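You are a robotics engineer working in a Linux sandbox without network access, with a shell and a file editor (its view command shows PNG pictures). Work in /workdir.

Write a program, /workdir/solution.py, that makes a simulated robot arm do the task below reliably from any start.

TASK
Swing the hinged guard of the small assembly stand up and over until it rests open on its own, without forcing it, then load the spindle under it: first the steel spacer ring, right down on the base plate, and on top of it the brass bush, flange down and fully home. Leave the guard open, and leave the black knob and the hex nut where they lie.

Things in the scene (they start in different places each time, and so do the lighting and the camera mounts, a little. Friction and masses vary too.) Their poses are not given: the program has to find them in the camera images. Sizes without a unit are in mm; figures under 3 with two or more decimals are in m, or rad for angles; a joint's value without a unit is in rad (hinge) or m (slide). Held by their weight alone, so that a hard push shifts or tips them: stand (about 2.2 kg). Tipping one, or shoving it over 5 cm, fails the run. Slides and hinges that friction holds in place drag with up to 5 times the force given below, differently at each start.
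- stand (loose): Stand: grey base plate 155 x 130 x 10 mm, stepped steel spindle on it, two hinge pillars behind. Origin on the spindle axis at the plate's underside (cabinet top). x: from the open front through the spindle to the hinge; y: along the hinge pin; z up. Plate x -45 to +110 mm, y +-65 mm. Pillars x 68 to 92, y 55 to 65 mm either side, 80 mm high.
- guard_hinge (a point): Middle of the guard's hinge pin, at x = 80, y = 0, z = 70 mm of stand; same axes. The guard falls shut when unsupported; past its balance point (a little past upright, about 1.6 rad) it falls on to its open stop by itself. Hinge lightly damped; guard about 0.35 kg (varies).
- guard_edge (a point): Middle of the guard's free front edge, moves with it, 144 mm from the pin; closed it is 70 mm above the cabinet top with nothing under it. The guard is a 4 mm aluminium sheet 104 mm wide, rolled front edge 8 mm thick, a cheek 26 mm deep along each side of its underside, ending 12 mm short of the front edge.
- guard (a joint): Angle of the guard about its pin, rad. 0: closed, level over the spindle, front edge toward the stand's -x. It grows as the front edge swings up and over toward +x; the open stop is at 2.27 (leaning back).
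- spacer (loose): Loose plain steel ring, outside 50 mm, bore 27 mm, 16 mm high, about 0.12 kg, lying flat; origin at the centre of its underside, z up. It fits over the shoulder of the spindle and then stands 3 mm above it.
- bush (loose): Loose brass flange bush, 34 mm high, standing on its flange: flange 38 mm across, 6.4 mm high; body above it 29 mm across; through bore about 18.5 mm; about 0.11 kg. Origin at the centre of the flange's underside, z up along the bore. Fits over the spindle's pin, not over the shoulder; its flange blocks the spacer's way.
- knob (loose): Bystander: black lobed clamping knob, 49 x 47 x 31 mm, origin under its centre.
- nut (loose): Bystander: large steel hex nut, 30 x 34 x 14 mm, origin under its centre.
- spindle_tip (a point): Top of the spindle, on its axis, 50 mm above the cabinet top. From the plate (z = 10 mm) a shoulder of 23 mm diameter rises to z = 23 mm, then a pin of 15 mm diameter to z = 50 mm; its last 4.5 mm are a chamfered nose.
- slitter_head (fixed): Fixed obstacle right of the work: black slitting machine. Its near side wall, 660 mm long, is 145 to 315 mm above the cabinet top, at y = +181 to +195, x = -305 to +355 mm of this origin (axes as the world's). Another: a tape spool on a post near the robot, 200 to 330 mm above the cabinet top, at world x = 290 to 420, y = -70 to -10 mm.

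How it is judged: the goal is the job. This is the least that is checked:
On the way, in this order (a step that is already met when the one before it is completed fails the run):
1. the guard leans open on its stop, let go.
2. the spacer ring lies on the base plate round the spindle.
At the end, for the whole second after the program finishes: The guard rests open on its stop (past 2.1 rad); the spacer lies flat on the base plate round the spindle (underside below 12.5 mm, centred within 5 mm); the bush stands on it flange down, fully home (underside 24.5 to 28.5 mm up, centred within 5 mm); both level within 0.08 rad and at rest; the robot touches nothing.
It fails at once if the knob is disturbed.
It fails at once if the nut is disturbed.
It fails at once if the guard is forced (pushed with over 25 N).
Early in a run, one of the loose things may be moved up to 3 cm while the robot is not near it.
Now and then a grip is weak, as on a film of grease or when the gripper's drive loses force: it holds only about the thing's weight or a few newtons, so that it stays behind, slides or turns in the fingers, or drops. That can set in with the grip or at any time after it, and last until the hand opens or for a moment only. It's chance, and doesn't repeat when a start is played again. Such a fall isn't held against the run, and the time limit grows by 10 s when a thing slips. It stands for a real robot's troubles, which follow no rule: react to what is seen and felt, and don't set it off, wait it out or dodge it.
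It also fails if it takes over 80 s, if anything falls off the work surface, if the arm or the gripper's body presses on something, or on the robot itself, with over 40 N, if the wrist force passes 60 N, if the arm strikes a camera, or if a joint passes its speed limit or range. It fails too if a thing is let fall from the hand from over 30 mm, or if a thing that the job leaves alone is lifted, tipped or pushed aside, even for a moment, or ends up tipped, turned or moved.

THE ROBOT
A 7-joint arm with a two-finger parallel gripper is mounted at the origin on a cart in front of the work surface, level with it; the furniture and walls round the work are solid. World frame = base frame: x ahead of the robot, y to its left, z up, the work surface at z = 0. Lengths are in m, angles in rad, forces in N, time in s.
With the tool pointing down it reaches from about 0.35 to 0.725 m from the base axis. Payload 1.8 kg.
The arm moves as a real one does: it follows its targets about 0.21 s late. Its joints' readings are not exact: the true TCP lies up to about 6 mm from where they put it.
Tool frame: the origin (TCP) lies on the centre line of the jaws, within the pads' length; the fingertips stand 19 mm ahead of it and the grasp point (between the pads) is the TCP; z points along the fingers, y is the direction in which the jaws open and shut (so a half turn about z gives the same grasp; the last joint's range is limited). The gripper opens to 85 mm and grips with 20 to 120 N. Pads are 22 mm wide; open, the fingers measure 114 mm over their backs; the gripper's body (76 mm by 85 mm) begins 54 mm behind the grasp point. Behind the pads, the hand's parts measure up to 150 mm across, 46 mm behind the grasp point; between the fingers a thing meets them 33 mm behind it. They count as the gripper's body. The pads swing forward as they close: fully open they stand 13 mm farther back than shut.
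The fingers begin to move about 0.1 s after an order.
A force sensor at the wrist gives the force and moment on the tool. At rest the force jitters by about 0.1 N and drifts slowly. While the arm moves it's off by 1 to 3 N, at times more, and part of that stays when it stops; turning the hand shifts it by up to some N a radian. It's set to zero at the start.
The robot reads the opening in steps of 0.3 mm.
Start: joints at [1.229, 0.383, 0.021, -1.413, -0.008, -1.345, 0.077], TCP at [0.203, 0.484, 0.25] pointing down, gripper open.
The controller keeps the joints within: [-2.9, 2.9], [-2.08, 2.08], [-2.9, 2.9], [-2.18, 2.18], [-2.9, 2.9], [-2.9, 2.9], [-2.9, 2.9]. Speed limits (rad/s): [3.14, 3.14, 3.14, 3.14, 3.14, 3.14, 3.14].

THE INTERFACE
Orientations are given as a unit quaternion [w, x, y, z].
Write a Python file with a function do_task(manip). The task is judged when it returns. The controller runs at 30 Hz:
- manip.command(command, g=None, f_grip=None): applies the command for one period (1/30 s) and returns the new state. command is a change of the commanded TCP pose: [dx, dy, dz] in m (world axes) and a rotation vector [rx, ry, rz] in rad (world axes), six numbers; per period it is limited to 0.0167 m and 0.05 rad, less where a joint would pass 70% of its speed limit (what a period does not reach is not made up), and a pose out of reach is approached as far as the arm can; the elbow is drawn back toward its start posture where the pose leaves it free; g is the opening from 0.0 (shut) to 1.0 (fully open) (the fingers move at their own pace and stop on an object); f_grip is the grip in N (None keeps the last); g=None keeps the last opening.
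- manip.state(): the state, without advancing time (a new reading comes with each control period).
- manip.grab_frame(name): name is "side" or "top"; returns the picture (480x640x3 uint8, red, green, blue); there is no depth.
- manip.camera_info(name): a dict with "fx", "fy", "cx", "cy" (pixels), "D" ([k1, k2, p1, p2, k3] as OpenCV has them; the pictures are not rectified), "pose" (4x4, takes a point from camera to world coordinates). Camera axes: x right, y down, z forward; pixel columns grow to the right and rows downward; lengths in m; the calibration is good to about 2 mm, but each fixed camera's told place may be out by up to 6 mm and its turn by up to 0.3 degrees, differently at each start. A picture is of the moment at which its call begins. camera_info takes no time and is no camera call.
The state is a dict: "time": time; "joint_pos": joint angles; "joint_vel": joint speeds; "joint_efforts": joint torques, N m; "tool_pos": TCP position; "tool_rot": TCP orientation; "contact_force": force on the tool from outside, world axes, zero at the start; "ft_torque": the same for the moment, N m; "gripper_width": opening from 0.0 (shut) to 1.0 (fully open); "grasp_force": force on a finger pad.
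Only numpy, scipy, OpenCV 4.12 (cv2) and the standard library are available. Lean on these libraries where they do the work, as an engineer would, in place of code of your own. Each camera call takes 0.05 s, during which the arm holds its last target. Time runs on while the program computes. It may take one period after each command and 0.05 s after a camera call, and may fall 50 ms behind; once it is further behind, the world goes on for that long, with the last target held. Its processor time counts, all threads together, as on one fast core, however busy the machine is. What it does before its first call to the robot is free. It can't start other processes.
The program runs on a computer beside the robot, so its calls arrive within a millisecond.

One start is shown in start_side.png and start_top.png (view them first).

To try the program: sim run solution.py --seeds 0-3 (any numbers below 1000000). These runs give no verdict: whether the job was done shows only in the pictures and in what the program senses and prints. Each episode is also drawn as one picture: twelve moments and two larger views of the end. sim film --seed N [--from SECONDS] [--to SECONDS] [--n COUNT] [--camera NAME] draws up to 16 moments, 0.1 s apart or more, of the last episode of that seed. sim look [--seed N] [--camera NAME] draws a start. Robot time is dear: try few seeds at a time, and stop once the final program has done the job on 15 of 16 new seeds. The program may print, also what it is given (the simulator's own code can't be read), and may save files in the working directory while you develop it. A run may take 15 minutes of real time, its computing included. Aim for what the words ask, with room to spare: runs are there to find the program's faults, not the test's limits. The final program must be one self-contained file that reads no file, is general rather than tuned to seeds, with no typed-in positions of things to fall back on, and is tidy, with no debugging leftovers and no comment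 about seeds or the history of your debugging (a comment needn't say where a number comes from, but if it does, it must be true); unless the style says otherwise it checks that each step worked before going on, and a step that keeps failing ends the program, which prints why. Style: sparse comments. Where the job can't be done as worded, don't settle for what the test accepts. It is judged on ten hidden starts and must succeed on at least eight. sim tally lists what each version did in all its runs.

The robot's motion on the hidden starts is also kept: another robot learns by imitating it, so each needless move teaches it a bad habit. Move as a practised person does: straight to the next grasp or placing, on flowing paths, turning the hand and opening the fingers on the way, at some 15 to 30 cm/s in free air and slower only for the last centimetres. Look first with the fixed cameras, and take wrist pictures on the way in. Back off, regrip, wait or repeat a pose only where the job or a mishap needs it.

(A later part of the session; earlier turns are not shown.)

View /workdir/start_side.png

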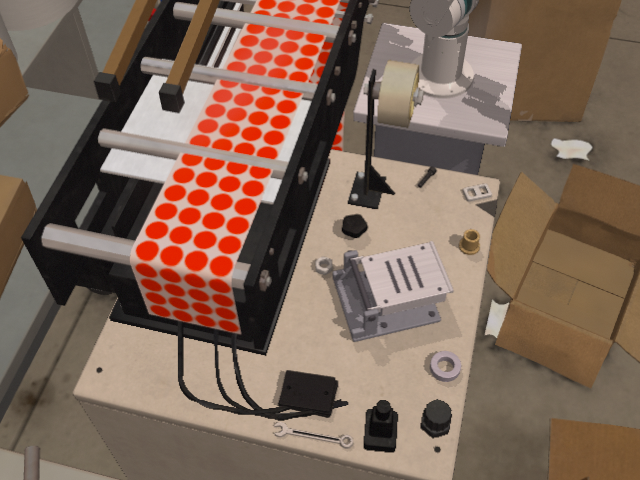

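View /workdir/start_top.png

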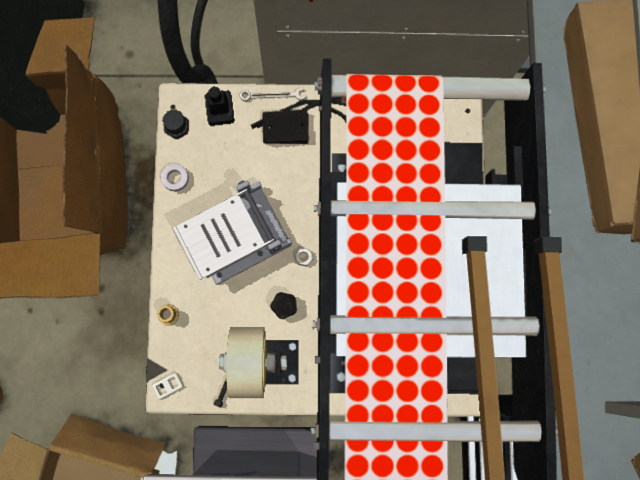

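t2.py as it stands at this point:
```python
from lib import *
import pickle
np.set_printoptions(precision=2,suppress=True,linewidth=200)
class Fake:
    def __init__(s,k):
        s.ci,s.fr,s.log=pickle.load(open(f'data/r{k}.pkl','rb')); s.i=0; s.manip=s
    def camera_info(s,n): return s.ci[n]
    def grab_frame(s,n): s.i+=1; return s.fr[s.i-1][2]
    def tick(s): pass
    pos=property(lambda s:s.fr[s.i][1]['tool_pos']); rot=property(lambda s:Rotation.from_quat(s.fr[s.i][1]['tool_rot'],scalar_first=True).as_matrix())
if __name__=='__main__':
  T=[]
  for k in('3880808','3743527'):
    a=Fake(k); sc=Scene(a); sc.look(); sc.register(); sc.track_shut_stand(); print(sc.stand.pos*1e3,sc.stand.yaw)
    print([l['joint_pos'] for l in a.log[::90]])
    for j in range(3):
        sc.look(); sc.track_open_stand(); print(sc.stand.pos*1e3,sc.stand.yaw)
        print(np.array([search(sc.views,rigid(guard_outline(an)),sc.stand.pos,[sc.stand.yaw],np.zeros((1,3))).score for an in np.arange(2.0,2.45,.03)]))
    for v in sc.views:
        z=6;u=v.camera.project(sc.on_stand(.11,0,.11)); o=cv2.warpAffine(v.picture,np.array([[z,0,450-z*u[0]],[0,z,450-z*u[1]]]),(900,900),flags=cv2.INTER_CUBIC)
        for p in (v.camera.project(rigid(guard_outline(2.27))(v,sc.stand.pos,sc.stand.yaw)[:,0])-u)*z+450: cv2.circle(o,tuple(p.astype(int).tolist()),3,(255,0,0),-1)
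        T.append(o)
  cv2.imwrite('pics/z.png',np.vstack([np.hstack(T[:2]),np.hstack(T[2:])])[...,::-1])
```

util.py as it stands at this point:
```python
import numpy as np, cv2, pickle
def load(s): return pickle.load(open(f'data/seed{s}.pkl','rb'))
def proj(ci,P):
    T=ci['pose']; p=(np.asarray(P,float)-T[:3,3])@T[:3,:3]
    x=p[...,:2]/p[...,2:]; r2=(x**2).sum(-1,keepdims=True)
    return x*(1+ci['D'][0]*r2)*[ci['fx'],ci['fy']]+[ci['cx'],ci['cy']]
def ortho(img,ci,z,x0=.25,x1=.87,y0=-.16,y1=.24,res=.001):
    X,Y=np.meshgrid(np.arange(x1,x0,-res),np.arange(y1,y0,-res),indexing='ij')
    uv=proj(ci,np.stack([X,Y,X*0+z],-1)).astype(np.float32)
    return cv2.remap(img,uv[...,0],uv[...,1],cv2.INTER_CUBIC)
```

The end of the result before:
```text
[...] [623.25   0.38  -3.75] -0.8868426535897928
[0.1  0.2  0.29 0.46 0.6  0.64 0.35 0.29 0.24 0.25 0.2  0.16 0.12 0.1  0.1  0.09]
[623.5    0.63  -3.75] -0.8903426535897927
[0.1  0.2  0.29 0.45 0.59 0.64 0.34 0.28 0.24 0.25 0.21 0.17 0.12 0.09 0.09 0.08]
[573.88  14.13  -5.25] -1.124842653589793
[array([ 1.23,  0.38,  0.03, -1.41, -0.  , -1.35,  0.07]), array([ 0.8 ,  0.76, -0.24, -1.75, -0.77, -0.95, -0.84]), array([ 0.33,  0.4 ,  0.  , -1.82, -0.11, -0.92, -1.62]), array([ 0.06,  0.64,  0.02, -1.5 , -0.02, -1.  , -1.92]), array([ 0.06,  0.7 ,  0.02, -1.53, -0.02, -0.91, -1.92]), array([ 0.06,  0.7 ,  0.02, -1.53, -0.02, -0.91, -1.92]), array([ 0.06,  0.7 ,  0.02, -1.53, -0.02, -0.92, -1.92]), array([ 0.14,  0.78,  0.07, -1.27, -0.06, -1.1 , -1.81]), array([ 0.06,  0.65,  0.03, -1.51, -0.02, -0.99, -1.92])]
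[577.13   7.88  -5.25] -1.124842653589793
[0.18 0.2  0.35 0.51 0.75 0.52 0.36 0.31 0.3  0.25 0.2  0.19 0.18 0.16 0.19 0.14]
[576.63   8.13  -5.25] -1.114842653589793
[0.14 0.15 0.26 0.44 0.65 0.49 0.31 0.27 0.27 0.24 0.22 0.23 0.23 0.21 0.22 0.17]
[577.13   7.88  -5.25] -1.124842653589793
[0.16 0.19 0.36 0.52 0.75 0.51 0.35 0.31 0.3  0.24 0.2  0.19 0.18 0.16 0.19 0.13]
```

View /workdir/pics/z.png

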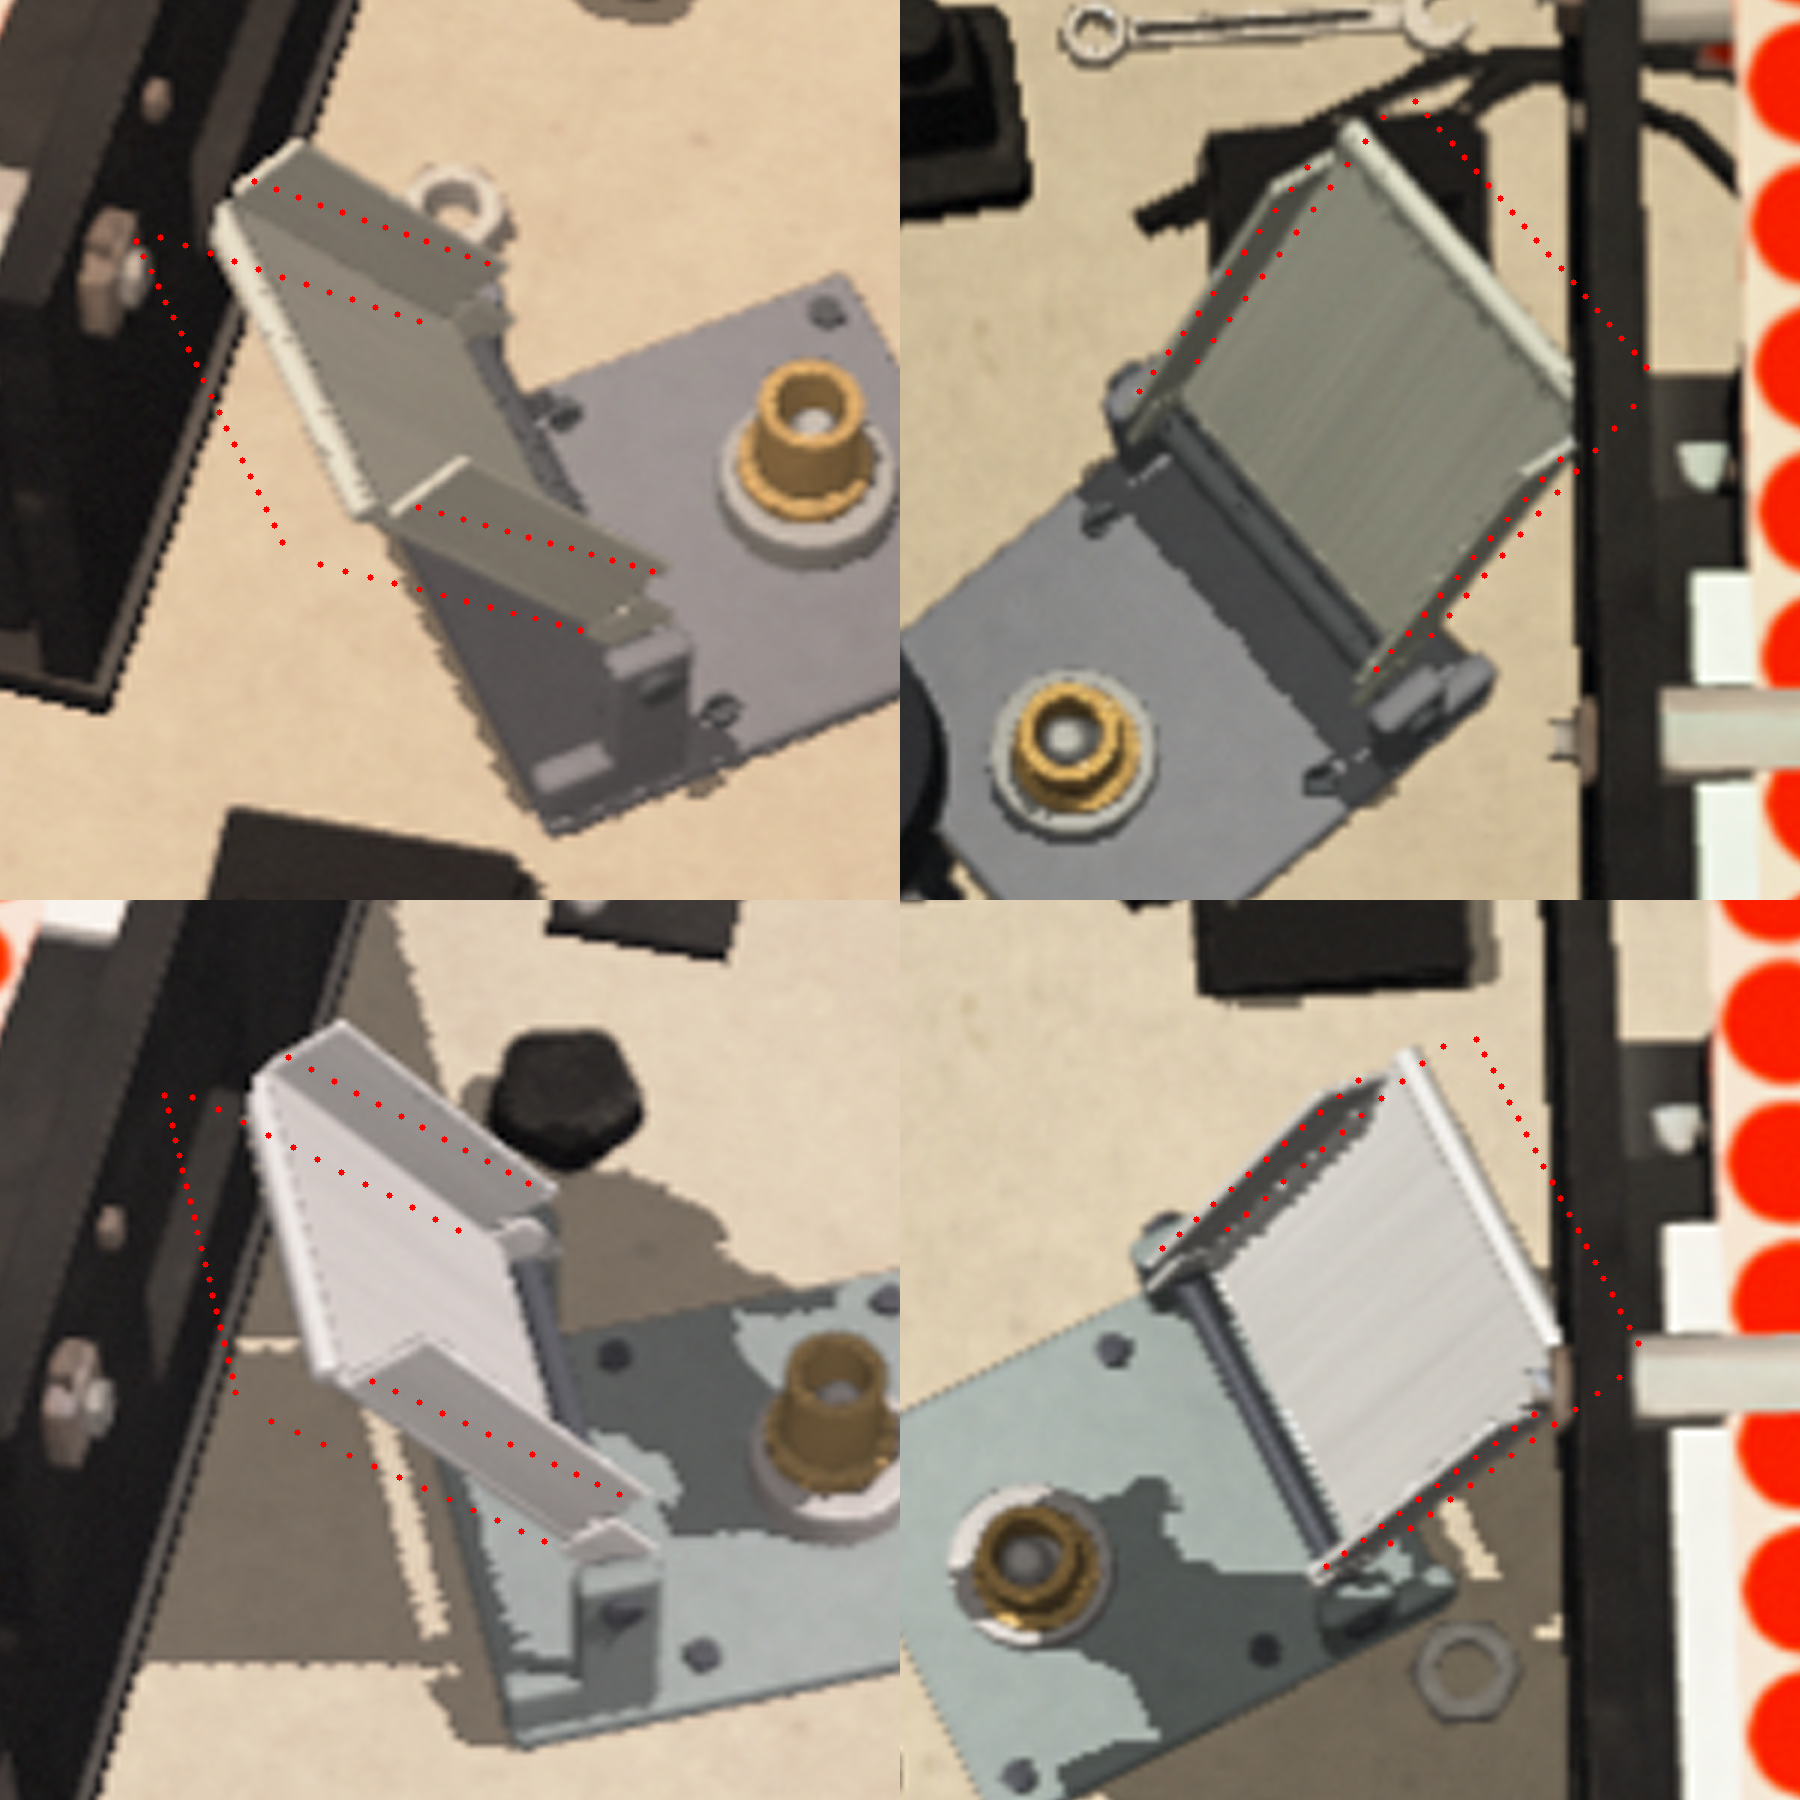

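```bash
cd /workdir; cat > t3.py <<'E'
from t2 import *
from util import load
class F2(Fake):
    def __init__(s,k):
        d=load(k); s.ci={n:d[n][1] for n in CAMERAS}; s.fr=[(n,d['state'],d[n][0]) for n in CAMERAS]; s.i=0; s.manip=s
T=[]
for k in range(12):
    sc=Scene(F2(k)); c=sc.stand.pos+turn_z(sc.stand.yaw)@[.175,-.052,.183]
    o=[]
    ys=np.arange(-.2,-.1,.001)
    for v,z in((sc.views[0],.145),(sc.views[0],.315),(sc.views[1],.315),(sc.views[1],.145)):
        s=v.scores(line((.45,0,z),(.8,0,z),60),np.c_[ys*0,ys,ys*0]*0+0,True) if 0 else np.array([v.scores(line((.45,y,z),(.8,y,z),60),np.zeros((1,3)))[0] for y in ys])
        o.append([(round(ys[i]*1e3),round(float(s[i]),2)) for i in range(1,len(ys)-1) if s[i]>.4 and s[i]>=s[i-1] and s[i]>s[i+1]])
    print(k,sc.stand.pos[:2]*1e3,round(np.degrees(sc.stand.yaw)),'corner',c[:2]*1e3,*o)
    if k==0:
      for v in sc.views:
        z=3;u=v.camera.project(np.array([.6,-.15,.2])); o=cv2.warpAffine(v.picture,np.array([[z,0,450-z*u[0]],[0,z,500-z*u[1]]]),(900,1000),flags=cv2.INTER_CUBIC)
        o=(255*(o/255)**.5).astype(np.uint8)
        for zz in(.145,.315):
          for p in (v.camera.project(line((.35,-.156,zz),(.85,-.156,zz),20)[:,0])-u)*z+[450,500]: cv2.circle(o,tuple(p.astype(int).tolist()),2,(0,255,0) if zz>.2 else (0,128,255),-1)
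        T.append(o)
cv2.imwrite('pics/z.png',np.hstack(T)[...,::-1])
ci,fr,log,S=pickle.load(open('data/p0.pkl','rb'))
for n,p in(('side',[.570,.0236,0]),('top',[.5767,.0199,0])):
    v=View(Camera(ci[n]),fr[5][2][n]); print(np.array([search([v],rigid(guard_outline(an)),np.array(p),[-.956],np.zeros((1,3))).score for an in np.arange(2.0,2.45,.03)]))
E
python3 t3.py
```

View /workdir/pics/z.png

```text
0 [572.5   24.63] -55 corner [ 630.6  -148.45] [(-187, 0.65), (-142, 0.95), (-135, 0.96)] [(-173, 0.79), (-155, 0.69), (-141, 0.85), (-104, 0.9)] [(-181, 0.66), (-159, 0.46), (-145, 0.79), (-138, 0.82)] [(-196, 0.72), (-154, 0.81), (-146, 0.94)]
1 [616.25   8.13] -50 corner [ 688.79 -159.41] [(-192, 0.66), (-147, 0.96), (-140, 0.95)] [(-177, 0.73), (-159, 0.71), (-146, 0.89), (-126, 0.45), (-116, 0.46), (-108, 0.93), (-102, 0.65)] [(-175, 0.67), (-152, 0.45), (-139, 0.79), (-133, 0.79)] [(-187, 0.75), (-160, 0.4), (-145, 0.81), (-139, 0.93)]
2 [583.13  18.38] -64 corner [ 611.69 -161.94] [(-184, 0.67), (-140, 0.96), (-134, 0.95)] [(-171, 0.71), (-153, 0.71), (-140, 0.86), (-111, 0.41), (-104, 0.91)] [(-181, 0.65), (-157, 0.48), (-145, 0.74), (-140, 0.79)] [(-192, 0.7), (-175, 0.43), (-150, 0.77), (-145, 0.92)]
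3 [600.75  -4.62] -58 corner [ 650.13 -180.38] [(-189, 0.62), (-145, 0.94), (-140, 0.95)] [(-175, 0.76), (-157, 0.69), (-144, 0.86), (-115, 0.44), (-108, 0.92)] [(-185, 0.65), (-162, 0.48), (-149, 0.75), (-146, 0.8)] [(-197, 0.7), (-171, 0.41), (-156, 0.79), (-151, 0.91)]
4 [571.88  14.25] -50 corner [ 643.58 -153.64] [(-195, 0.66), (-149, 0.93), (-142, 0.96)] [(-180, 0.76), (-161, 0.66), (-148, 0.86), (-110, 0.9), (-103, 0.66)] [(-180, 0.59), (-157, 0.48), (-144, 0.8), (-138, 0.74)] [(-193, 0.67), (-151, 0.8), (-145, 0.88)]
5 [583.75  -4.75] -59 corner [ 628.1  -181.84] [(-192, 0.67), (-147, 0.96), (-141, 0.95)] [(-178, 0.73), (-160, 0.69), (-147, 0.89), (-118, 0.41), (-110, 0.92)] [(-182, 0.6), (-158, 0.48), (-145, 0.83), (-140, 0.79)] [(-194, 0.66), (-152, 0.86), (-146, 0.9)]
6 [592.    31.13] -53 corner [ 654.66 -140.35] [(-181, 0.66), (-139, 0.92), (-134, 0.96)] [(-170, 0.75), (-151, 0.7), (-138, 0.87), (-120, 0.43), (-111, 0.44), (-103, 0.89)] [(-183, 0.66), (-159, 0.46), (-145, 0.85)] [(-193, 0.71), (-177, 0.42), (-148, 0.91)]
7 [581.88   5.13] -68 corner [ 597.71 -176.75] [(-186, 0.62), (-141, 0.96)] [(-176, 0.72), (-157, 0.67), (-144, 0.86), (-110, 0.84)] [(-181, 0.67), (-157, 0.43), (-145, 0.83), (-138, 0.81)] [(-195, 0.74), (-154, 0.84), (-146, 0.95)]
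8 [608.38  20.38] -59 corner [ 654.49 -156.27] [(-152, 0.95), (-145, 0.96)] [(-183, 0.69), (-165, 0.68), (-151, 0.85), (-112, 0.92), (-105, 0.66)] [(-184, 0.57), (-160, 0.46), (-148, 0.86), (-141, 0.79)] [(-198, 0.62), (-156, 0.87), (-149, 0.92)]
9 [613.75  21.5 ] -49 corner [ 689.92 -144.41] [(-184, 0.64), (-140, 0.96)] [(-175, 0.73), (-156, 0.68), (-143, 0.84), (-108, 0.79)] [(-180, 0.62), (-156, 0.47), (-143, 0.82), (-140, 0.81)] [(-191, 0.67), (-173, 0.44), (-149, 0.81), (-144, 0.93)]
10 [577.25  16.5 ] -53 corner [ 641.03 -154.56] [(-188, 0.58), (-139, 0.89), (-131, 0.95)] [(-171, 0.73), (-152, 0.68), (-139, 0.79)] [(-180, 0.62), (-157, 0.48), (-144, 0.71), (-138, 0.78)] [(-192, 0.69), (-150, 0.71), (-144, 0.9)]
11 [591.88   1.63] -48 corner [ 669.99 -163.38] [(-195, 0.52), (-149, 0.87), (-143, 0.95)] [(-181, 0.77), (-162, 0.7), (-149, 0.65), (-111, 0.82), (-106, 0.66)] [(-182, 0.68), (-159, 0.47), (-146, 0.78), (-141, 0.73)] [(-194, 0.75), (-153, 0.8), (-147, 0.89)]
[ 0.07  0.12  0.12  0.06  0.03  0.03  0.03  0.16  0.33  0.75  0.58  0.29  0.13  0.06  0.02 -0.  ]
[0.31 0.35 0.37 0.36 0.39 0.5  0.54 0.6  0.72 0.64 0.55 0.53 0.51 0.47 0.46 0.41]
```

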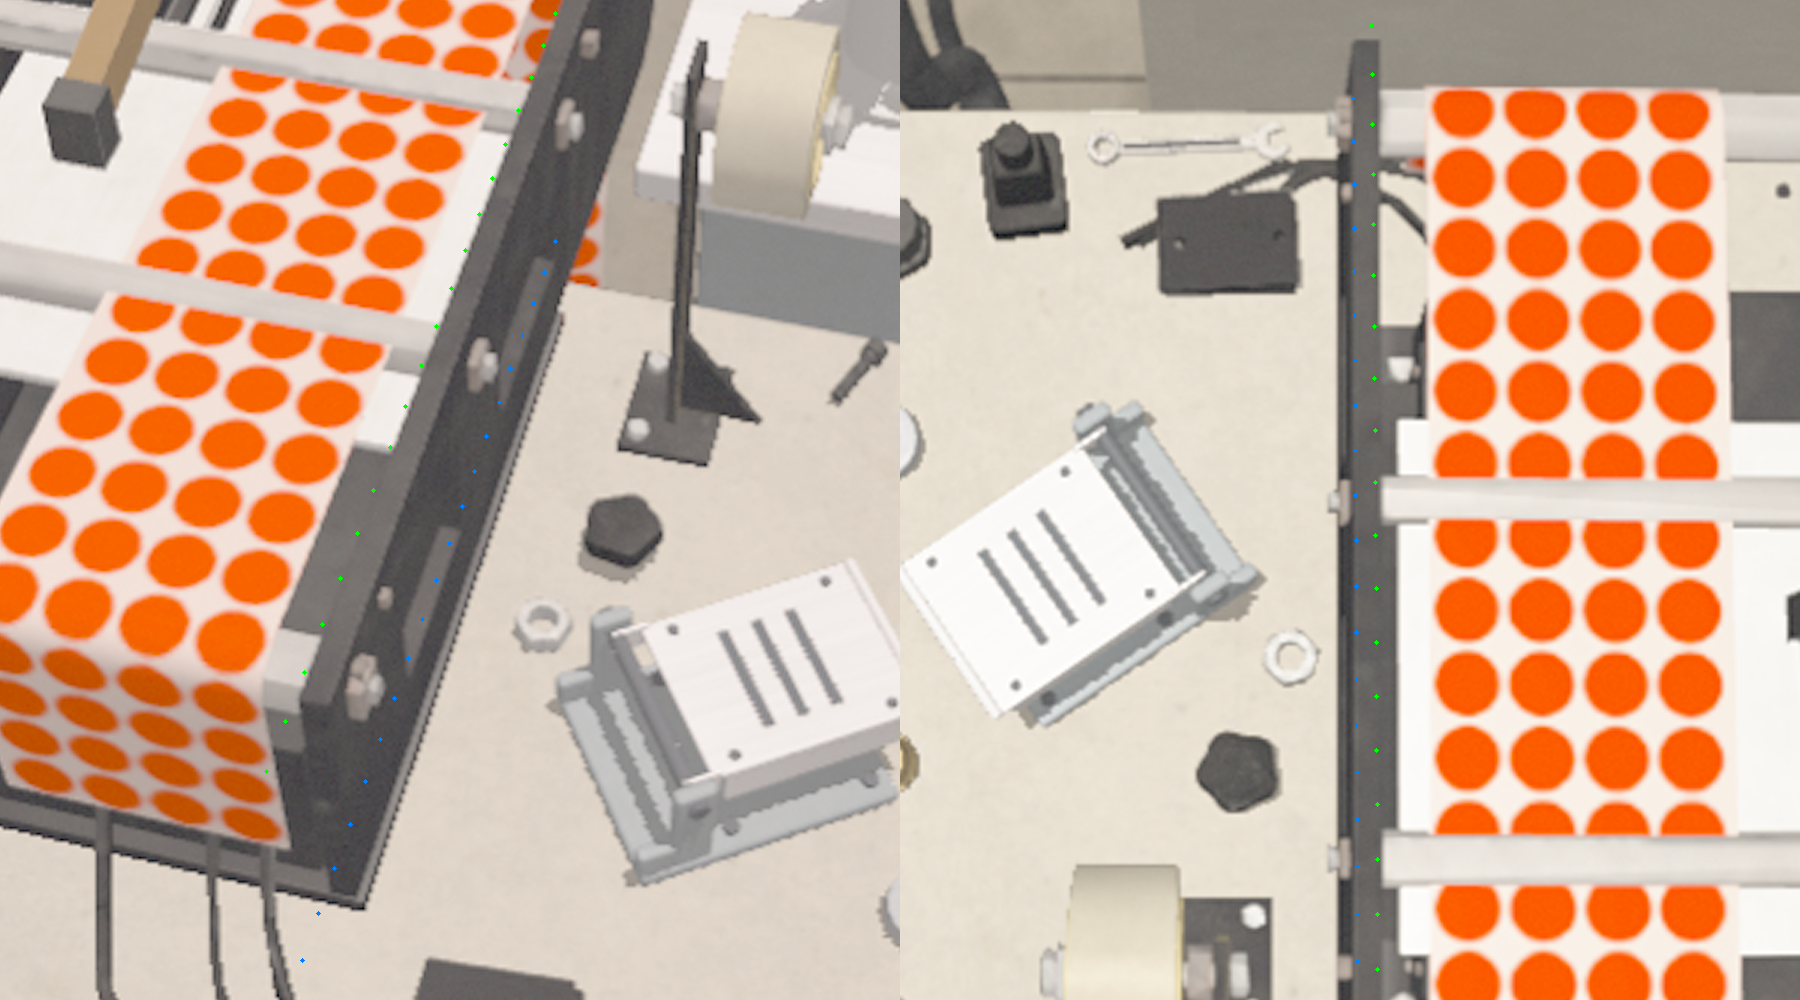

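```bash
cd /workdir; cat > solution.py <<'E'
"""Open the stand's guard, then load the spindle with the spacer ring and the brass bush."""
from collections import deque, namedtuple

import cv2
import numpy as np
from scipy.spatial.transform import Rotation

cv2.setNumThreads(1)

MM = 1e-3
UP = np.array([0.0, 0.0, 1.0])
XY, XYZ = np.eye(3)[:2], np.eye(3)
CAMERAS = ("side", "top")
WORK_AREA = (0.33, 0.80, -0.14, 0.20)  # x and y range that is searched
SEEN = 0.6  # least edge score of a thing that is there

HINGE_X, HINGE_Z, GUARD_LENGTH, GUARD_STOP = 0.080, 0.070, 0.144, 2.27
PLATE_Z, PIN_Z = 0.010, 0.050
MAX_STAND_SHIFT = 0.042

START_TCP = (0.203, 0.484, 0.25)  # where the controller's target begins
PAD_AHEAD, PAD_HALF_WIDTH, MAX_OPENING = 0.019, 0.011, 0.085
SENSOR_TO_TCP = 0.17
PERIOD = 1 / 30
FAST, TURN_SPEED = 0.27, 1.1
GRIP_FORCE, TOUCH_FORCE = 70.0, 4.0
ATTEMPTS = 4

# A part's position is its mid-height centre. tubes: (outer radius, z from, z to) about that centre;
# grip: TCP above the centre; seat: height of the underside when home.
Part = namedtuple("Part", "name height tubes bore grip seat")
SPACER = Part("spacer", 0.016, ((0.025, -0.008, 0.008),), 0.0135, 0.011, 0.010)
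BUSH = Part("bush", 0.034, ((0.019, -0.017, -0.0106), (0.0145, -0.0106, 0.017)), 0.00925, 0.013, 0.026)
BUSH_LYING_TILT = 1.73

# turn is a yaw for the stand and the axis direction for a part.
Fit = namedtuple("Fit", "pos turn score")


class Failure(Exception):
    pass


class Slipped(Exception):
    pass


def heading(yaw):
    return np.array([np.cos(yaw), np.sin(yaw), 0.0])


def turn_z(yaw):
    return np.column_stack([heading(yaw), heading(yaw + np.pi / 2), UP])


def leaning(tilt, count):
    return [np.sin(tilt) * heading(yaw) + np.cos(tilt) * UP
            for yaw in np.linspace(0, 2 * np.pi, count, endpoint=False)]


def unit(vector):
    return vector / np.linalg.norm(vector)


# ---------------------------------------------------------------- edge models
# A model is an (n, 2, 3) array: points on an edge, each with a neighbour just along that edge.

def line(a, b, n):
    a, b = np.array(a, float), np.array(b, float)
    points = a + np.outer((np.arange(n) + 0.5) / n, b - a)
    return np.stack([points, points + 0.01 * (b - a)], 1)


def circle(x, y, z, radius, n):
    t = np.linspace(0, 2 * np.pi, n, endpoint=False)[:, None] + [0, 0.01]
    return np.stack([x + radius * np.cos(t), y + radius * np.sin(t), np.full_like(t, z)], -1)


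def rectangle(x0, x1, y0, y1, z, nx, ny):
    return np.vstack([line((x0, y, z), (x1, y, z), nx) for y in (y0, y1)]
                     + [line((x, y0, z), (x, y1, z), ny) for x in (x0, x1)])


SLOTS = MM * np.vstack([rectangle(x - 3.3, x + 3.3, -32.5, 32.5, 72, 2, 7) for x in (-16, 4, 24)])
SHUT_GUARD = np.vstack([SLOTS]
                       + [MM * circle(x, y, 72.5, 3, 10) for x in (-43, 49) for y in (-43, 43)]
                       + [MM * line((x, -45, 72), (x, 45, 72), 6) for x in (-63.5, 65)])
PLATE_SCREWS = MM * np.vstack([circle(x, y, 11.5, 5, 16) for x in (-33, 52) for y in (-52, 52)])
BARE_PLATE = np.vstack([PLATE_SCREWS, MM * line((-45, -62, 9), (-45, 62, 9), 16)]
                       + [MM * line((-42, y, 9), (60, y, 9), 12) for y in (-65, 65)])
GUARD_ABOUT_HINGE = MM * np.vstack([line((-147, -50, 0), (-147, 50, 0), 20)]
                                   + [line((x, y, z), (-20, y, z), 12)
                                      for x, z in ((-140, 0), (-130, -26)) for y in (-52, 52)])
# The bright sides of the shut pads, in the tool frame.
PADS = MM * np.vstack([line((-11, y, -17), (-11, y, 17), 10) for y in (-1.6, 1.6)]
                      + [line((-11, y, -17), (-11, y, 10), 8) for y in (-7.2, 7.2)]
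                      + [line((-11, y, -18.5), (-11, y + 4, -18.5), 6) for y in (-6.4, 2.4)]
                      + [line((-11, -1.5, 19), (-11, 1.5, 19), 3)])


def part_outline(part, sight):
    """The edges of a part that show from the direction `sight`, all in the part's frame."""
    across = unit(np.cross(sight, UP))
    half = part.height / 2
    edges = [circle(0, 0, z, part.bore, 24) for z in (-half, half)]
    edges.append(circle(0, 0, -half, part.tubes[0][0], 36))
    for radius, z0, z1 in part.tubes:
        edges.append(circle(0, 0, z1, radius, 36))
        n = int((z1 - z0) * np.hypot(*sight[:2]) / 0.003)
        edges += [line(s * radius * across + z0 * UP, s * radius * across + z1 * UP, n)
                  for s in (-1, 1) if n]
    edges = np.vstack(edges)
    ray = edges[:, :1] + np.arange(1, 50)[:, None] * MM * sight
    r, z = np.hypot(ray[..., 0], ray[..., 1]), ray[..., 2]
    hidden = np.any([(r > part.bore + 1e-4) & (r < radius - 1e-4) & (z > z0) & (z < z1)
                     for radius, z0, z1 in part.tubes], (0, 2))
    return edges[~hidden]


def rigid(model):
    return lambda view, pos, yaw: model @ turn_z(yaw).T + pos


def posed(part):
    def model(view, pos, axis):
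        x = unit(np.cross([0.6, 0.8, 0.01], axis))
        rot = np.column_stack([x, np.cross(axis, x), axis])
        return part_outline(part, unit(view.camera.pos - pos) @ rot) @ rot.T + pos
    return model


# ---------------------------------------------------------------- matching models to pictures

class Camera:
    def __init__(self, info):
        self.rot, self.pos = info["pose"][:3, :3].copy(), info["pose"][:3, 3].copy()
        self.focal = np.array([info["fx"], info["fy"]])
        self.centre = np.array([info["cx"], info["cy"]])
        self.k1 = info["D"][0]

    def project(self, points):
        p = (points - self.pos) @ self.rot
        xy = p[..., :2] / p[..., 2:]
        return xy * (1 + self.k1 * (xy ** 2).sum(-1, keepdims=True)) * self.focal + self.centre


class View:
    """A picture's brightness and colour edges, their direction coded by the doubled angle."""

    def __init__(self, camera, picture):
        self.camera = camera
        r, g, b = cv2.split(cv2.GaussianBlur(picture.astype(np.float32), (0, 0), 0.6))
        self.grey = (r + g + b) / 3 + 15
        cos2 = sin2 = energy = 0
        for channel in (np.sqrt(self.grey) / 6, 2 * (r - b) / self.grey):
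            gx, gy = (cv2.Scharr(channel, cv2.CV_32F, d, 1 - d, scale=1 / 32) for d in (1, 0))
            cos2 += gx * gx - gy * gy
            sin2 += 2 * gx * gy
            energy += gx * gx + gy * gy
        edges = cv2.merge([cos2, sin2])
        self.coarse = edges / (energy + 0.04 ** 2)[..., None]
        self.fine = edges / (np.sqrt(energy) + 0.02)[..., None]

    def scores(self, model, shifts, fine=False):
        """How well a model in world coordinates lies on edges, for each of the shifts."""
        pixels = self.camera.project(model)
        along = pixels[:, 1] - pixels[:, 0]
        angle = 2 * np.arctan2(along[:, 1], along[:, 0])
        weights = -np.stack([np.cos(angle), np.sin(angle)], 1).astype(np.float32)
        middle = model[:, 0].mean(0)
        moves = (self.camera.project(middle + shifts) - self.camera.project(middle)).astype(np.float32)
        maps = (moves[:, i, None] + pixels[None, :, 0, i].astype(np.float32) for i in (0, 1))
        samples = cv2.remap(self.fine if fine else self.coarse, *maps, cv2.INTER_LINEAR)
        return samples.reshape(len(shifts), -1) @ weights.ravel() / len(model)

    def brightness(self, points):
        u, v = np.clip(self.camera.project(points).round(), 0, [639, 479]).astype(int).T
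        return self.grey[v, u]


def grid(reach, step, axes=XY):
    ticks = np.arange(-reach, reach + step / 2, step)
    return np.stack(np.meshgrid(*[ticks] * len(axes)), -1).reshape(-1, len(axes)) @ axes


def search(views, model, pos, turns, shifts=np.zeros((1, 3)), fine=False):
    """The best of the given poses; model(view, pos, turn) gives edges in world coordinates."""
    table = np.array([np.mean([v.scores(model(v, pos, turn), shifts, fine) for v in views], 0)
                      for turn in turns])
    i, j = np.unravel_index(table.argmax(), table.shape)
    return Fit(pos + shifts[j], turns[i], table[i, j])


def refine(views, model, fit, yaw_step=0.0, axes=XY):
    """Sharpen a fit. Its score is the better view's, as the arm may hide the thing in the other."""
    for reach, step, scale in ((3 * MM, MM, 1.0), (0.75 * MM, 0.25 * MM, 0.35)):
        turns = fit.turn + scale * yaw_step * np.arange(-2, 3) if yaw_step else [fit.turn]
        fit = search(views, model, fit.pos, turns, grid(reach, step, axes), fine=True)
    return fit._replace(score=max(search([v], model, fit.pos, [fit.turn]).score for v in views))


def best(fits):
    return max(fits, key=lambda fit: fit.score)


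def scan(views, model, z, turns, step=2 * MM):
    x0, x1, y0, y1 = WORK_AREA
    return best(search(views, model, np.array([x, y, z]), turns, grid(0.042, step))
                for x in np.arange(x0 + 0.04, x1, 0.08) for y in np.arange(y0 + 0.04, y1, 0.08))


class Scene:
    """Where things are, in the robot's own coordinates once the cameras are registered."""

    def __init__(self, arm):
        self.arm = arm
        self.cameras = [Camera(arm.manip.camera_info(name)) for name in CAMERAS]
        self.look()
        self.first_views = self.views
        self.stand = self.find_stand()
        self.parts = {part: scan(self.views, posed(part), part.height / 2, [UP]).pos
                      for part in (SPACER, BUSH)}

    def look(self):
        self.views, self.hand_poses = [], []
        for name, camera in zip(CAMERAS, self.cameras):
            self.hand_poses.append((self.arm.pos, self.arm.rot))
            self.views.append(View(camera, self.arm.manip.grab_frame(name)))
            self.arm.tick()

    def on_stand(self, x, y, z):
        return self.stand.pos + turn_z(self.stand.turn) @ [x, y, z]

    def on_table(self, part):
        return np.r_[self.parts[part][:2], self.stand.pos[2] + part.height / 2]

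    def home(self, part):
        return self.on_stand(0, 0, part.seat + part.height / 2)

    def find_stand(self):
        model, top, around = rigid(SHUT_GUARD), self.views[1:], grid(0.03, 2 * MM)
        slots = scan(top, rigid(SLOTS[::2]), 0.0, np.arange(0, np.pi, 0.1), 3 * MM)
        yaws = (slots.turn + np.arange(-3, 4)[:, None] * 0.03 + [0, -np.pi]).ravel()
        fit = search(top, model, slots.pos, yaws, around)
        fits = [refine([v], model, search([v], model, fit.pos, [fit.turn], around), 0.01)
                for v in self.views]
        if min(f.score for f in fits) < SEEN:
            raise Failure("the stand with its guard shut is not to be seen")
        return Fit(*(np.mean(values, 0) for values in zip(*fits)))

    def register(self):
        """Move each camera so that it shows the shut pads where the robot says they are."""
        for view, (pos, rot) in zip(self.views, self.hand_poses):
            pads, axes = rigid(PADS @ rot.T), view.camera.rot.T[:2]
            fit = refine([view], pads, search([view], pads, pos, [0.0], grid(0.02, MM, axes)), axes=axes)
            if fit.score < 0.5:
                raise Failure("the finger pads are not to be seen")
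            view.camera.pos -= fit.pos - pos

    def track_shut_stand(self):
        model = rigid(SHUT_GUARD)
        fit = search(self.views[1:], model, self.stand.pos,
                     self.stand.turn + np.arange(-4, 5) * 0.04, grid(0.045, 2.5 * MM))
        self.arm.tick()
        fit = search(self.views, model, fit.pos, [fit.turn], grid(0.01, 2 * MM, XYZ))
        fit = refine(self.views, model, fit, 0.012, XYZ)
        if fit.score < SEEN:
            raise Failure("lost sight of the stand")
        self.stand = fit

    def track_open_stand(self):
        fit = search(self.views, rigid(BARE_PLATE), self.stand.pos,
                     self.stand.turn + np.arange(-2, 3) * 0.04, grid(0.036, 2 * MM))
        fit = refine(self.views, rigid(PLATE_SCREWS), fit, 0.01)
        if fit.score > 0.45:
            self.stand = fit
        self.arm.tick()

    def guard_angle(self):
        def model(view, pos, angle):
            swing = turn_z(self.stand.turn) @ Rotation.from_euler("y", angle).as_matrix()
            return GUARD_ABOUT_HINGE @ swing.T + pos

        if search(self.views, rigid(SHUT_GUARD), self.stand.pos, [self.stand.turn],
                  grid(4 * MM, MM)).score > 0.45:
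            return 0.0
        fit = search(self.views, model, self.on_stand(HINGE_X, 0, HINGE_Z), np.arange(1.6, 2.32, 0.0125))
        self.arm.tick()
        if fit.score < 0.3:
            raise Failure("the guard is not to be seen")
        return fit.turn

    def track_part(self, part):
        """The part standing on the table near where it was, or None."""
        model = posed(part)
        fit = search(self.views, model, self.on_table(part), [UP], grid(0.05, 2 * MM))
        fit = refine(self.views, model, fit)
        # The first pictures are free of the arm's shadow: better, as long as the part has stayed.
        first = refine(self.first_views, model, fit)
        if fit.score > 0.5 and first.score > 0.72 and np.linalg.norm(first.pos - fit.pos) < 2.5 * MM:
            fit = first
        self.arm.tick()
        return fit if fit.score > 0.7 else None

    def find_stray_part(self, part):
        """Search for a part in any attitude: on the table, on the plate or caught on the spindle."""
        model, floor, home = posed(part), self.stand.pos[2], self.home(part)
        starts = [search(self.views, model, home + 0.012 * UP, [UP] + leaning(0.35, 8),
                         grid(0.015, 3 * MM, XYZ))]
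        for base in (floor, floor + PLATE_Z / 2, floor + PLATE_Z):
            starts.append(scan(self.views, model, base + part.height / 2, [UP]))
        if part is BUSH:
            starts += [scan(self.views, model, base + 0.017, leaning(BUSH_LYING_TILT, 12), 3 * MM)
                       for base in (floor, floor + PLATE_Z)]
        fits = []
        for fit in starts:
            for spread in (0.25, 0.15, 0.07):
                axes = [unit(fit.turn + d) for d in grid(spread, spread, XYZ)]
                fit = search(self.views, model, fit.pos, axes, grid(4 * MM, 2 * MM, XYZ))
            fits.append(search(self.views, model, fit.pos, [fit.turn], grid(2 * MM, 0.5 * MM, XYZ)))
        fit = best(fits)
        if fit.score < 0.5:
            raise Failure(f"the {part.name} is not to be seen")
        return fit

    def is_home(self, part):
        shifts = (grid(4 * MM, MM)[:, None] + np.arange(-6, 26, 2)[:, None] * MM * UP).reshape(-1, 3)
        fit = search(self.views, posed(part), self.home(part), [UP], shifts)
        fit = refine(self.views, posed(part), fit, axes=XYZ)
        self.arm.tick()
        error = fit.pos - self.home(part)
        return fit.score > 0.55 and np.linalg.norm(error[:2]) < 5 * MM and abs(error[2]) < 4 * MM

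    def grasp_yaw(self, part, pos):
        """The hand yaw nearest the stand's that leaves room for the open fingers."""
        reach = opening_for(part) / 2
        fingers = np.array([(x, s * y, 0) for x in (-0.012, 0.012) for s in (-1, 1)
                            for y in (reach, reach + 0.018)])
        other = self.parts[BUSH if part is SPACER else SPACER]
        tips_z = pos[2] + part.grip - PAD_AHEAD - self.stand.pos[2]
        top = self.first_views[1]
        black = 0.3 * np.median(top.brightness(pos + grid(0.06, 0.01)))

        def cost(yaw):
            points = pos + fingers @ turn_z(yaw).T
            local = ((points - self.stand.pos) @ turn_z(self.stand.turn))[:, :2]
            room = [np.linalg.norm((points - other)[:, :2], axis=1) - 0.025,
                    np.linalg.norm(local, axis=1) - 0.015,
                    HINGE_X - 0.045 - local[:, 0] + 10 * np.maximum(abs(local[:, 1]) - 0.08, 0)]
            if tips_z < PLATE_Z:
                room.append(np.linalg.norm(np.maximum(abs(local - [0.0325, 0]) - [0.0775, 0.065], 0), axis=1))
            return (abs(yaw - self.stand.turn) + 400 * np.maximum(0.010 - np.min(room, 1), 0).sum()
                    + np.mean(top.brightness(points) < black) * 4)

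        yaws = self.stand.turn + np.linspace(-np.pi / 2, np.pi / 2, 25)
        return min(np.clip(yaws, *yaw_range(pos)), key=cost)


# ---------------------------------------------------------------- motion
# A hand pose is (x, y, z, yaw, tilt): the fingers lean by tilt toward yaw, the jaws lie across it.

def hand_rotation(yaw, tilt):
    return Rotation.from_euler("ZY", [yaw, np.pi - tilt])


def yaw_range(pos):
    """The hand yaws that the last joint allows over pos."""
    bearing = np.arctan2(pos[1], pos[0])
    return bearing - np.pi - 2.7, bearing - np.pi + 2.7


def opening_for(part):
    return 2 * part.tubes[-1][0] + 0.022


class Arm:
    """Runs straight lines through a smoothing window, which rounds corners and limits acceleration."""

    WINDOW = np.hanning(11)[1:-1] / np.hanning(11).sum()

    def __init__(self, manip):
        self.manip, self.state = manip, manip.state()
        self.goal = self.sent = np.r_[START_TCP, np.arctan2(-self.rot[1, 0], -self.rot[0, 0]), 0.0]
        self.recent = deque([self.goal] * len(self.WINDOW), len(self.WINDOW))
        self.wrenches = deque(maxlen=5)
        self.opening, self.grip, self.held_width = MAX_OPENING, 30.0, None

    @property
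    def pos(self):
        return self.state["tool_pos"]

    @property
    def rot(self):
        return Rotation.from_quat(self.state["tool_rot"], scalar_first=True).as_matrix()

    @property
    def width(self):
        return self.state["gripper_width"] * MAX_OPENING

    @property
    def wrench(self):
        return np.mean(self.wrenches, 0)

    def tick(self):
        self.recent.append(self.goal)
        pose = self.WINDOW @ np.array(self.recent)
        turn = hand_rotation(*pose[3:]) * hand_rotation(*self.sent[3:]).inv()
        self.state = self.manip.command(np.r_[pose[:3] - self.sent[:3], turn.as_rotvec()],
                                        self.opening / MAX_OPENING, self.grip)
        self.sent = pose
        self.wrenches.append(np.r_[self.state["contact_force"], self.state["ft_torque"]])
        if self.held_width and self.width < self.held_width - 0.008:
            self.held_width = None
            raise Slipped("slipped out of the fingers")

    def wait(self, ticks):
        for _ in range(ticks):
            self.tick()

    def go(self, pos, speed, yaw=None, tilt=0.0):
        start = self.goal
        change = np.r_[pos, start[3] if yaw is None else yaw, tilt] - start
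        seconds = max(np.linalg.norm(change[:3]) / speed, np.linalg.norm(change[3:]) / TURN_SPEED)
        ticks = max(round(seconds / PERIOD), 1)
        for i in range(1, ticks + 1):
            self.goal = start + change * i / ticks
            self.tick()

    def arrive(self, tolerance):
        for _ in range(25):
            if np.linalg.norm(self.pos - self.goal[:3]) < tolerance:
                break
            self.tick()

    def jump(self, pos):
        """Set the target at once, dropping what is still in the smoothing window."""
        self.goal = np.r_[pos, self.goal[3:]]
        self.recent.extend([self.goal] * len(self.WINDOW))

    def lower_to_touch(self, z, zero):
        """Go down until something is felt, at most to a little below z."""
        for _ in range(round((self.pos[2] - z) / 0.04 / PERIOD) + 20):
            speed = 0.05 if self.goal[2] > z else 0.025
            self.jump(np.r_[self.goal[:2], max(self.goal[2] - speed * PERIOD, z - 0.008)])
            self.tick()
            if self.wrenches[-1][2] - zero[2] > TOUCH_FORCE:
                break
        self.jump(np.r_[self.goal[:2], self.pos[2]])

    def grasp(self, diameter):
        self.opening, self.grip = 0.0, GRIP_FORCE
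        for _ in range(25):
            before = self.width
            self.tick()
            if self.state["grasp_force"] > 0.7 * GRIP_FORCE and before - self.width < 0.5 * MM:
                break
        else:
            raise Slipped("is not gripped firmly")
        if self.width < diameter - 0.008:
            raise Slipped("is not between the fingers")
        self.held_width = self.width

    def release(self, opening):
        self.opening, self.held_width = opening, None
        self.wait(5)


# ---------------------------------------------------------------- the guard

def swing_guard(arm, scene):
    """Scoop the front edge up on the shut, slanting fingers and tip the guard past its balance."""
    tilt = np.radians(50)
    along, upper = np.array([np.sin(tilt), -np.cos(tilt)]), np.array([np.cos(tilt), np.sin(tilt)])
    hinge = np.array([HINGE_X, HINGE_Z])

    def on_arc(angle, radius):
        return hinge + radius * np.array([-np.cos(angle), np.sin(angle)])

    def tip_to(tip, speed):
        x, z = tip - PAD_AHEAD * along - PAD_HALF_WIDTH * upper
        arm.go(scene.on_stand(x, 0, z), speed, scene.stand.turn, tilt)

    edge = on_arc(0, GUARD_LENGTH)
    arm.opening, arm.grip = 0.0, 30.0
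    tip_to(edge + [-0.070, 0.050], FAST)
    tip_to(edge + [-0.036, 0.012], 0.12)
    scene.look()
    scene.register()
    scene.track_shut_stand()
    tip_to(edge - 0.013 * upper - 0.004 * along, 0.12)
    tip_to(edge - 0.013 * upper + 0.034 * along, 0.12)
    arm.arrive(0.012)
    zero = arm.wrench

    # At first the edge rides on the fingers' side. Letting it slide toward their tip turns the
    # friction away from the hinge, so the stand is not shoved. Later the tip pushes the sheet.
    in_line = np.pi / 2 - tilt
    for angle in np.radians(np.arange(0, 105, 6.5)):
        if angle < in_line:
            tip = on_arc(angle, GUARD_LENGTH) + (0.034 - 0.016 * angle / in_line) * along
        else:
            tip = on_arc(angle, GUARD_LENGTH - 0.018)
        tip_to(tip, min(0.07 + 0.25 * angle, 0.18))
        if np.linalg.norm((arm.wrench - zero)[:3]) > 14:
            arm.jump(arm.pos)
            raise Failure("the guard does not swing freely")


def draw_stand_clear(arm, scene, distance):
    """Pull the stand forward by its spindle."""
    pin = scene.on_stand(0, 0, PIN_Z)
    arm.opening = 0.04
    arm.go(pin + 0.05 * UP, FAST, scene.stand.turn)
    arm.go(pin, 0.10)
    arm.arrive(4 * MM)
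    try:
        arm.grasp(0.015)
        arm.go(scene.on_stand(-distance, 0, PIN_Z), 0.06)
        arm.arrive(2 * MM)
    except Slipped as slip:
        print("the spindle", slip)
    arm.release(opening_for(SPACER))
    scene.stand = scene.stand._replace(pos=np.r_[arm.pos[:2], scene.stand.pos[2]])
    arm.go(arm.goal[:3] + 0.05 * UP, 0.2)


def open_guard(arm, scene):
    """Leaves the guard on its stop and the hand on its way to the spacer."""
    origin, angle = scene.stand.pos, 0.0
    for _ in range(ATTEMPTS):
        if angle == 0:
            swing_guard(arm, scene)
            arm.opening = opening_for(SPACER)
            arm.go(scene.on_stand(-0.01, 0, 0.16), FAST, scene.stand.turn, 0.35)
        else:
            # The guard leans on the slitter's wall, short of its stop.
            lacking = GUARD_LENGTH * (np.cos(angle) - np.cos(GUARD_STOP))
            allowed = MAX_STAND_SHIFT - (origin - scene.stand.pos) @ heading(scene.stand.turn)
            if allowed < lacking:
                raise Failure("the stand is too near the slitter for the guard to reach its stop")
            draw_stand_clear(arm, scene, min(lacking + 0.009, allowed))
            head_for(arm, scene, SPACER)
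        scene.look()
        scene.track_open_stand()
        angle = scene.guard_angle()
        if angle > GUARD_STOP - 0.035:
            return
    raise Failure("the guard does not come to rest on its stop")


# ---------------------------------------------------------------- the parts

def head_for(arm, scene, part):
    pos = scene.on_table(part)
    arm.opening = opening_for(part)
    arm.go(np.r_[pos[:2], 0.11], FAST, scene.grasp_yaw(part, pos))


def step_aside(arm, scene):
    """Take the hand out of both cameras' sight of the work, and look."""
    arm.go(np.r_[0.5, WORK_AREA[3] + 0.06, 0.14], FAST, scene.stand.turn)
    arm.arrive(0.02)
    scene.look()
    scene.track_open_stand()


def pick(arm, part, pos, yaw, tcp_z):
    """Returns the part's centre relative to the TCP, in the axes of the hand's yaw."""
    arm.opening = opening_for(part)
    if np.linalg.norm((pos - arm.goal[:3])[:2]) > 0.035 or abs(yaw - arm.goal[3]) > 0.4:
        arm.go(np.r_[pos[:2], 0.11], FAST, yaw)
    arm.go(np.r_[pos[:2], tcp_z + 0.035], 0.18, yaw)
    arm.go(np.r_[pos[:2], tcp_z], 0.09)
    arm.arrive(4 * MM)
    arm.grasp(2 * part.tubes[-1][0])
    return np.array([(pos - arm.pos) @ heading(yaw), 0, pos[2] - arm.pos[2]])


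def set_down(arm, scene, part, height, tilt=0.0):
    """Put what is held on the free table in front of the stand; height is the TCP's on touching."""
    spot = scene.on_stand(-0.095, 0, height)
    arm.go(arm.goal[:3] + 0.05 * UP, 0.15)
    arm.go(spot + 0.06 * UP, FAST, scene.stand.turn, tilt)
    arm.go(spot + 0.025 * UP, 0.12, tilt=tilt)
    arm.arrive(3 * MM)
    arm.lower_to_touch(spot[2] - 0.005, arm.wrench)
    arm.release(opening_for(part))
    arm.wait(5)
    arm.go(arm.goal[:3] - 0.06 * arm.rot[:, 2], 0.12, tilt=tilt)
    arm.go(spot + 0.10 * UP, FAST)
    scene.parts[part] = spot


def stand_bush_up(arm, scene, fit):
    """Grip the lying bush and set it down so steeply that it falls on to its flange."""
    low, high = yaw_range(fit.pos)
    middle = (low + high) / 2
    yaw = middle + (np.arctan2(fit.turn[1], fit.turn[0]) - middle + np.pi) % (2 * np.pi) - np.pi
    grip_at = fit.pos + 0.005 * fit.turn
    pick(arm, BUSH, grip_at, np.clip(yaw, low, high), grip_at[2] + 0.006)
    set_down(arm, scene, BUSH, 0.032, np.radians(66))


def seat(arm, scene, part, held):
    """Carry the part over the spindle and feel it down. False if it will not go on."""
    yaw = scene.stand.turn + np.clip(arm.goal[3] - scene.stand.turn, -0.45, 0.45)
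    target = scene.home(part) - turn_z(yaw) @ held
    above = target + (PIN_Z - part.seat + 0.013) * UP
    way = (above - arm.goal[:3]) * [1, 1, 0]
    distance = np.linalg.norm(way)
    if distance > 0.09:
        arm.go(arm.goal[:3] + 0.022 * UP, 0.15)
        arm.go(above - 0.055 * unit(way) + 0.004 * UP, FAST, yaw)
    else:
        arm.go(np.r_[arm.goal[:2], above[2]], 0.12)
        arm.arrive(5 * MM)
    arm.go(above, 0.16, yaw)
    arm.arrive(4 * MM)
    arm.wait(2)
    zero = arm.wrench

    for _ in range(ATTEMPTS):
        arm.lower_to_touch(target[2], zero)
        gap = arm.pos[2] - target[2]
        if gap < 0.006:
            return True
        # Caught on a step of the spindle: the side that touches is the side to move toward.
        arm.wait(7)
        force, moment = np.split(arm.wrench - zero, 2)
        moment -= np.cross((held[2] - part.height / 2 - SENSOR_TO_TCP) * UP, force)
        arm.jump(arm.pos + 2.5 * MM * unit(np.cross(UP, moment)) + 3 * MM * UP)
        arm.wait(8)
    return gap < min(PIN_Z - part.seat - 0.006, 0.025)


def load(arm, scene, part, move_on):
    """Starts from a fresh look; ends with one, taken during move_on, that shows the part home."""
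    for attempt in range(ATTEMPTS + 1):
        fit = scene.track_part(part)
        if fit is None:
            step_aside(arm, scene)
            if scene.is_home(part):
                return
            fit = scene.find_stray_part(part)
        scene.parts[part] = fit.pos
        try:
            if fit.turn[2] < -0.7:
                raise Failure(f"the {part.name} has come to stand upside down")
            if part is BUSH and fit.turn[2] < 0.5:
                stand_bush_up(arm, scene, fit)
            else:
                held = pick(arm, part, fit.pos, scene.grasp_yaw(part, fit.pos), fit.pos[2] + part.grip)
                if seat(arm, scene, part, held):
                    arm.release(opening_for(part))
                    arm.go(scene.on_stand(0, 0, 0.10), 0.2)
                    move_on()
                else:
                    set_down(arm, scene, part, part.height / 2 - held[2])
        except Slipped as slip:
            print("the", part.name, slip)
            arm.release(opening_for(part))
            arm.go(np.r_[arm.goal[:2], 0.13], 0.2)
            arm.arrive(0.015)
        scene.look()
        scene.track_open_stand()
        if scene.is_home(part):
            scene.parts[part] = scene.home(part)
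            return
    raise Failure(f"the {part.name} does not get home on the spindle")


def do_task(manip):
    arm = Arm(manip)

    def withdraw():
        arm.go(scene.on_stand(-0.07, 0, 0.14), FAST)
        arm.arrive(0.02)

    try:
        scene = Scene(arm)
        open_guard(arm, scene)
        if arm.goal[4]:
            head_for(arm, scene, SPACER)
            scene.look()
            scene.track_open_stand()
        load(arm, scene, SPACER, lambda: head_for(arm, scene, BUSH))
        load(arm, scene, BUSH, withdraw)
        if scene.guard_angle() < GUARD_STOP - 0.06:
            raise Failure("the guard is no longer on its stop")
    except Failure as failure:
        print("stopped:", failure)
E
cat > trace.py.txt <<'E'


def _trace(owner, name, fmt):
    f = getattr(owner, name) if owner else globals()[name]
    def g(*a, **k):
        r = f(*a, **k)
        arm = a[0] if isinstance(a[0], Arm) else a[0].arm
        print('%5.1f' % arm.state['time'], name, fmt(a, r))
        return r
    if owner: setattr(owner, name, g)
    else: globals()[name] = g
_f = lambda f: 'None' if f is None else '%s %s %.2f' % ((f.pos * 1e3).round(1), np.round(f.turn, 3), f.score)
for _n in ('track_shut_stand', 'track_open_stand'): _trace(Scene, _n, lambda a, r: _f(a[0].stand))
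for _n in ('track_part', 'find_stray_part'): _trace(Scene, _n, lambda a, r: a[1].name + ' ' + _f(r))
_trace(Scene, 'guard_angle', lambda a, r: round(r, 3))
def _home(a, r):
    s, p = a; fit = refine(s.views, posed(p), Fit(s.home(p), UP, 0), axes=XYZ)
    return '%s %s %s %.2f' % (p.name, r, ((fit.pos - s.home(p)) * 1e3).round(1), fit.score)
_trace(Scene, 'is_home', _home)
_trace(Arm, 'lower_to_touch', lambda a, r: 'gap %.1f at %s' % ((a[0].pos[2] - a[1]) * 1e3, (a[0].pos[:2] * 1e3).round(1)))
_trace(None, 'pick', lambda a, r: '%s turn %.2f w %.1f' % ((r * 1e3).round(1), a[3], a[0].width * 1e3))
_trace(None, 'draw_stand_clear', lambda a, r: round(a[2] * 1e3, 1))
E
cat > mk.sh <<'E'
cat solution.py trace.py.txt $1 wrap.py > dev.py
E
sh mk.sh; sim run dev.py --seeds 5; sim run dev.py --seeds 9
```

```text
seed 5: ran (7.32 s, 0.32 s of it while the program computed)
  peaks (forces smoothed over 0.04 s; joint_speed as a share of its limit): {'wrist_N': 4.39, 'joint_speed': 0.34}
  printed:
      2.9 track_shut_stand [583.2  -3.5  -4.8] -1.037 0.87
      6.0 track_open_stand [583.   -3.   -4.8] -1.037 0.63
      6.0 guard_angle 1.8
    stopped: the stand is too near the slitter for the guard to reach its stop
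    rec 3646900
seed 5 drawn, picture: /workdir/pics/film_18_5.png
1 run
seed 9: ran (7.21 s, 0.31 s of it while the program computed)
  peaks (forces smoothed over 0.04 s; joint_speed as a share of its limit): {'wrist_N': 4.01, 'joint_speed': 0.38}
  printed:
      2.9 track_shut_stand [595.2  39.5  -4.2] -0.856 0.84
      5.9 track_open_stand [594.5  39.8  -4.2] -0.856 0.64
      5.9 guard_angle 1.825
    stopped: the stand is too near the slitter for the guard to reach its stop
    rec 3622913
seed 9 drawn, picture: /workdir/pics/film_19_9.png
1 run
```

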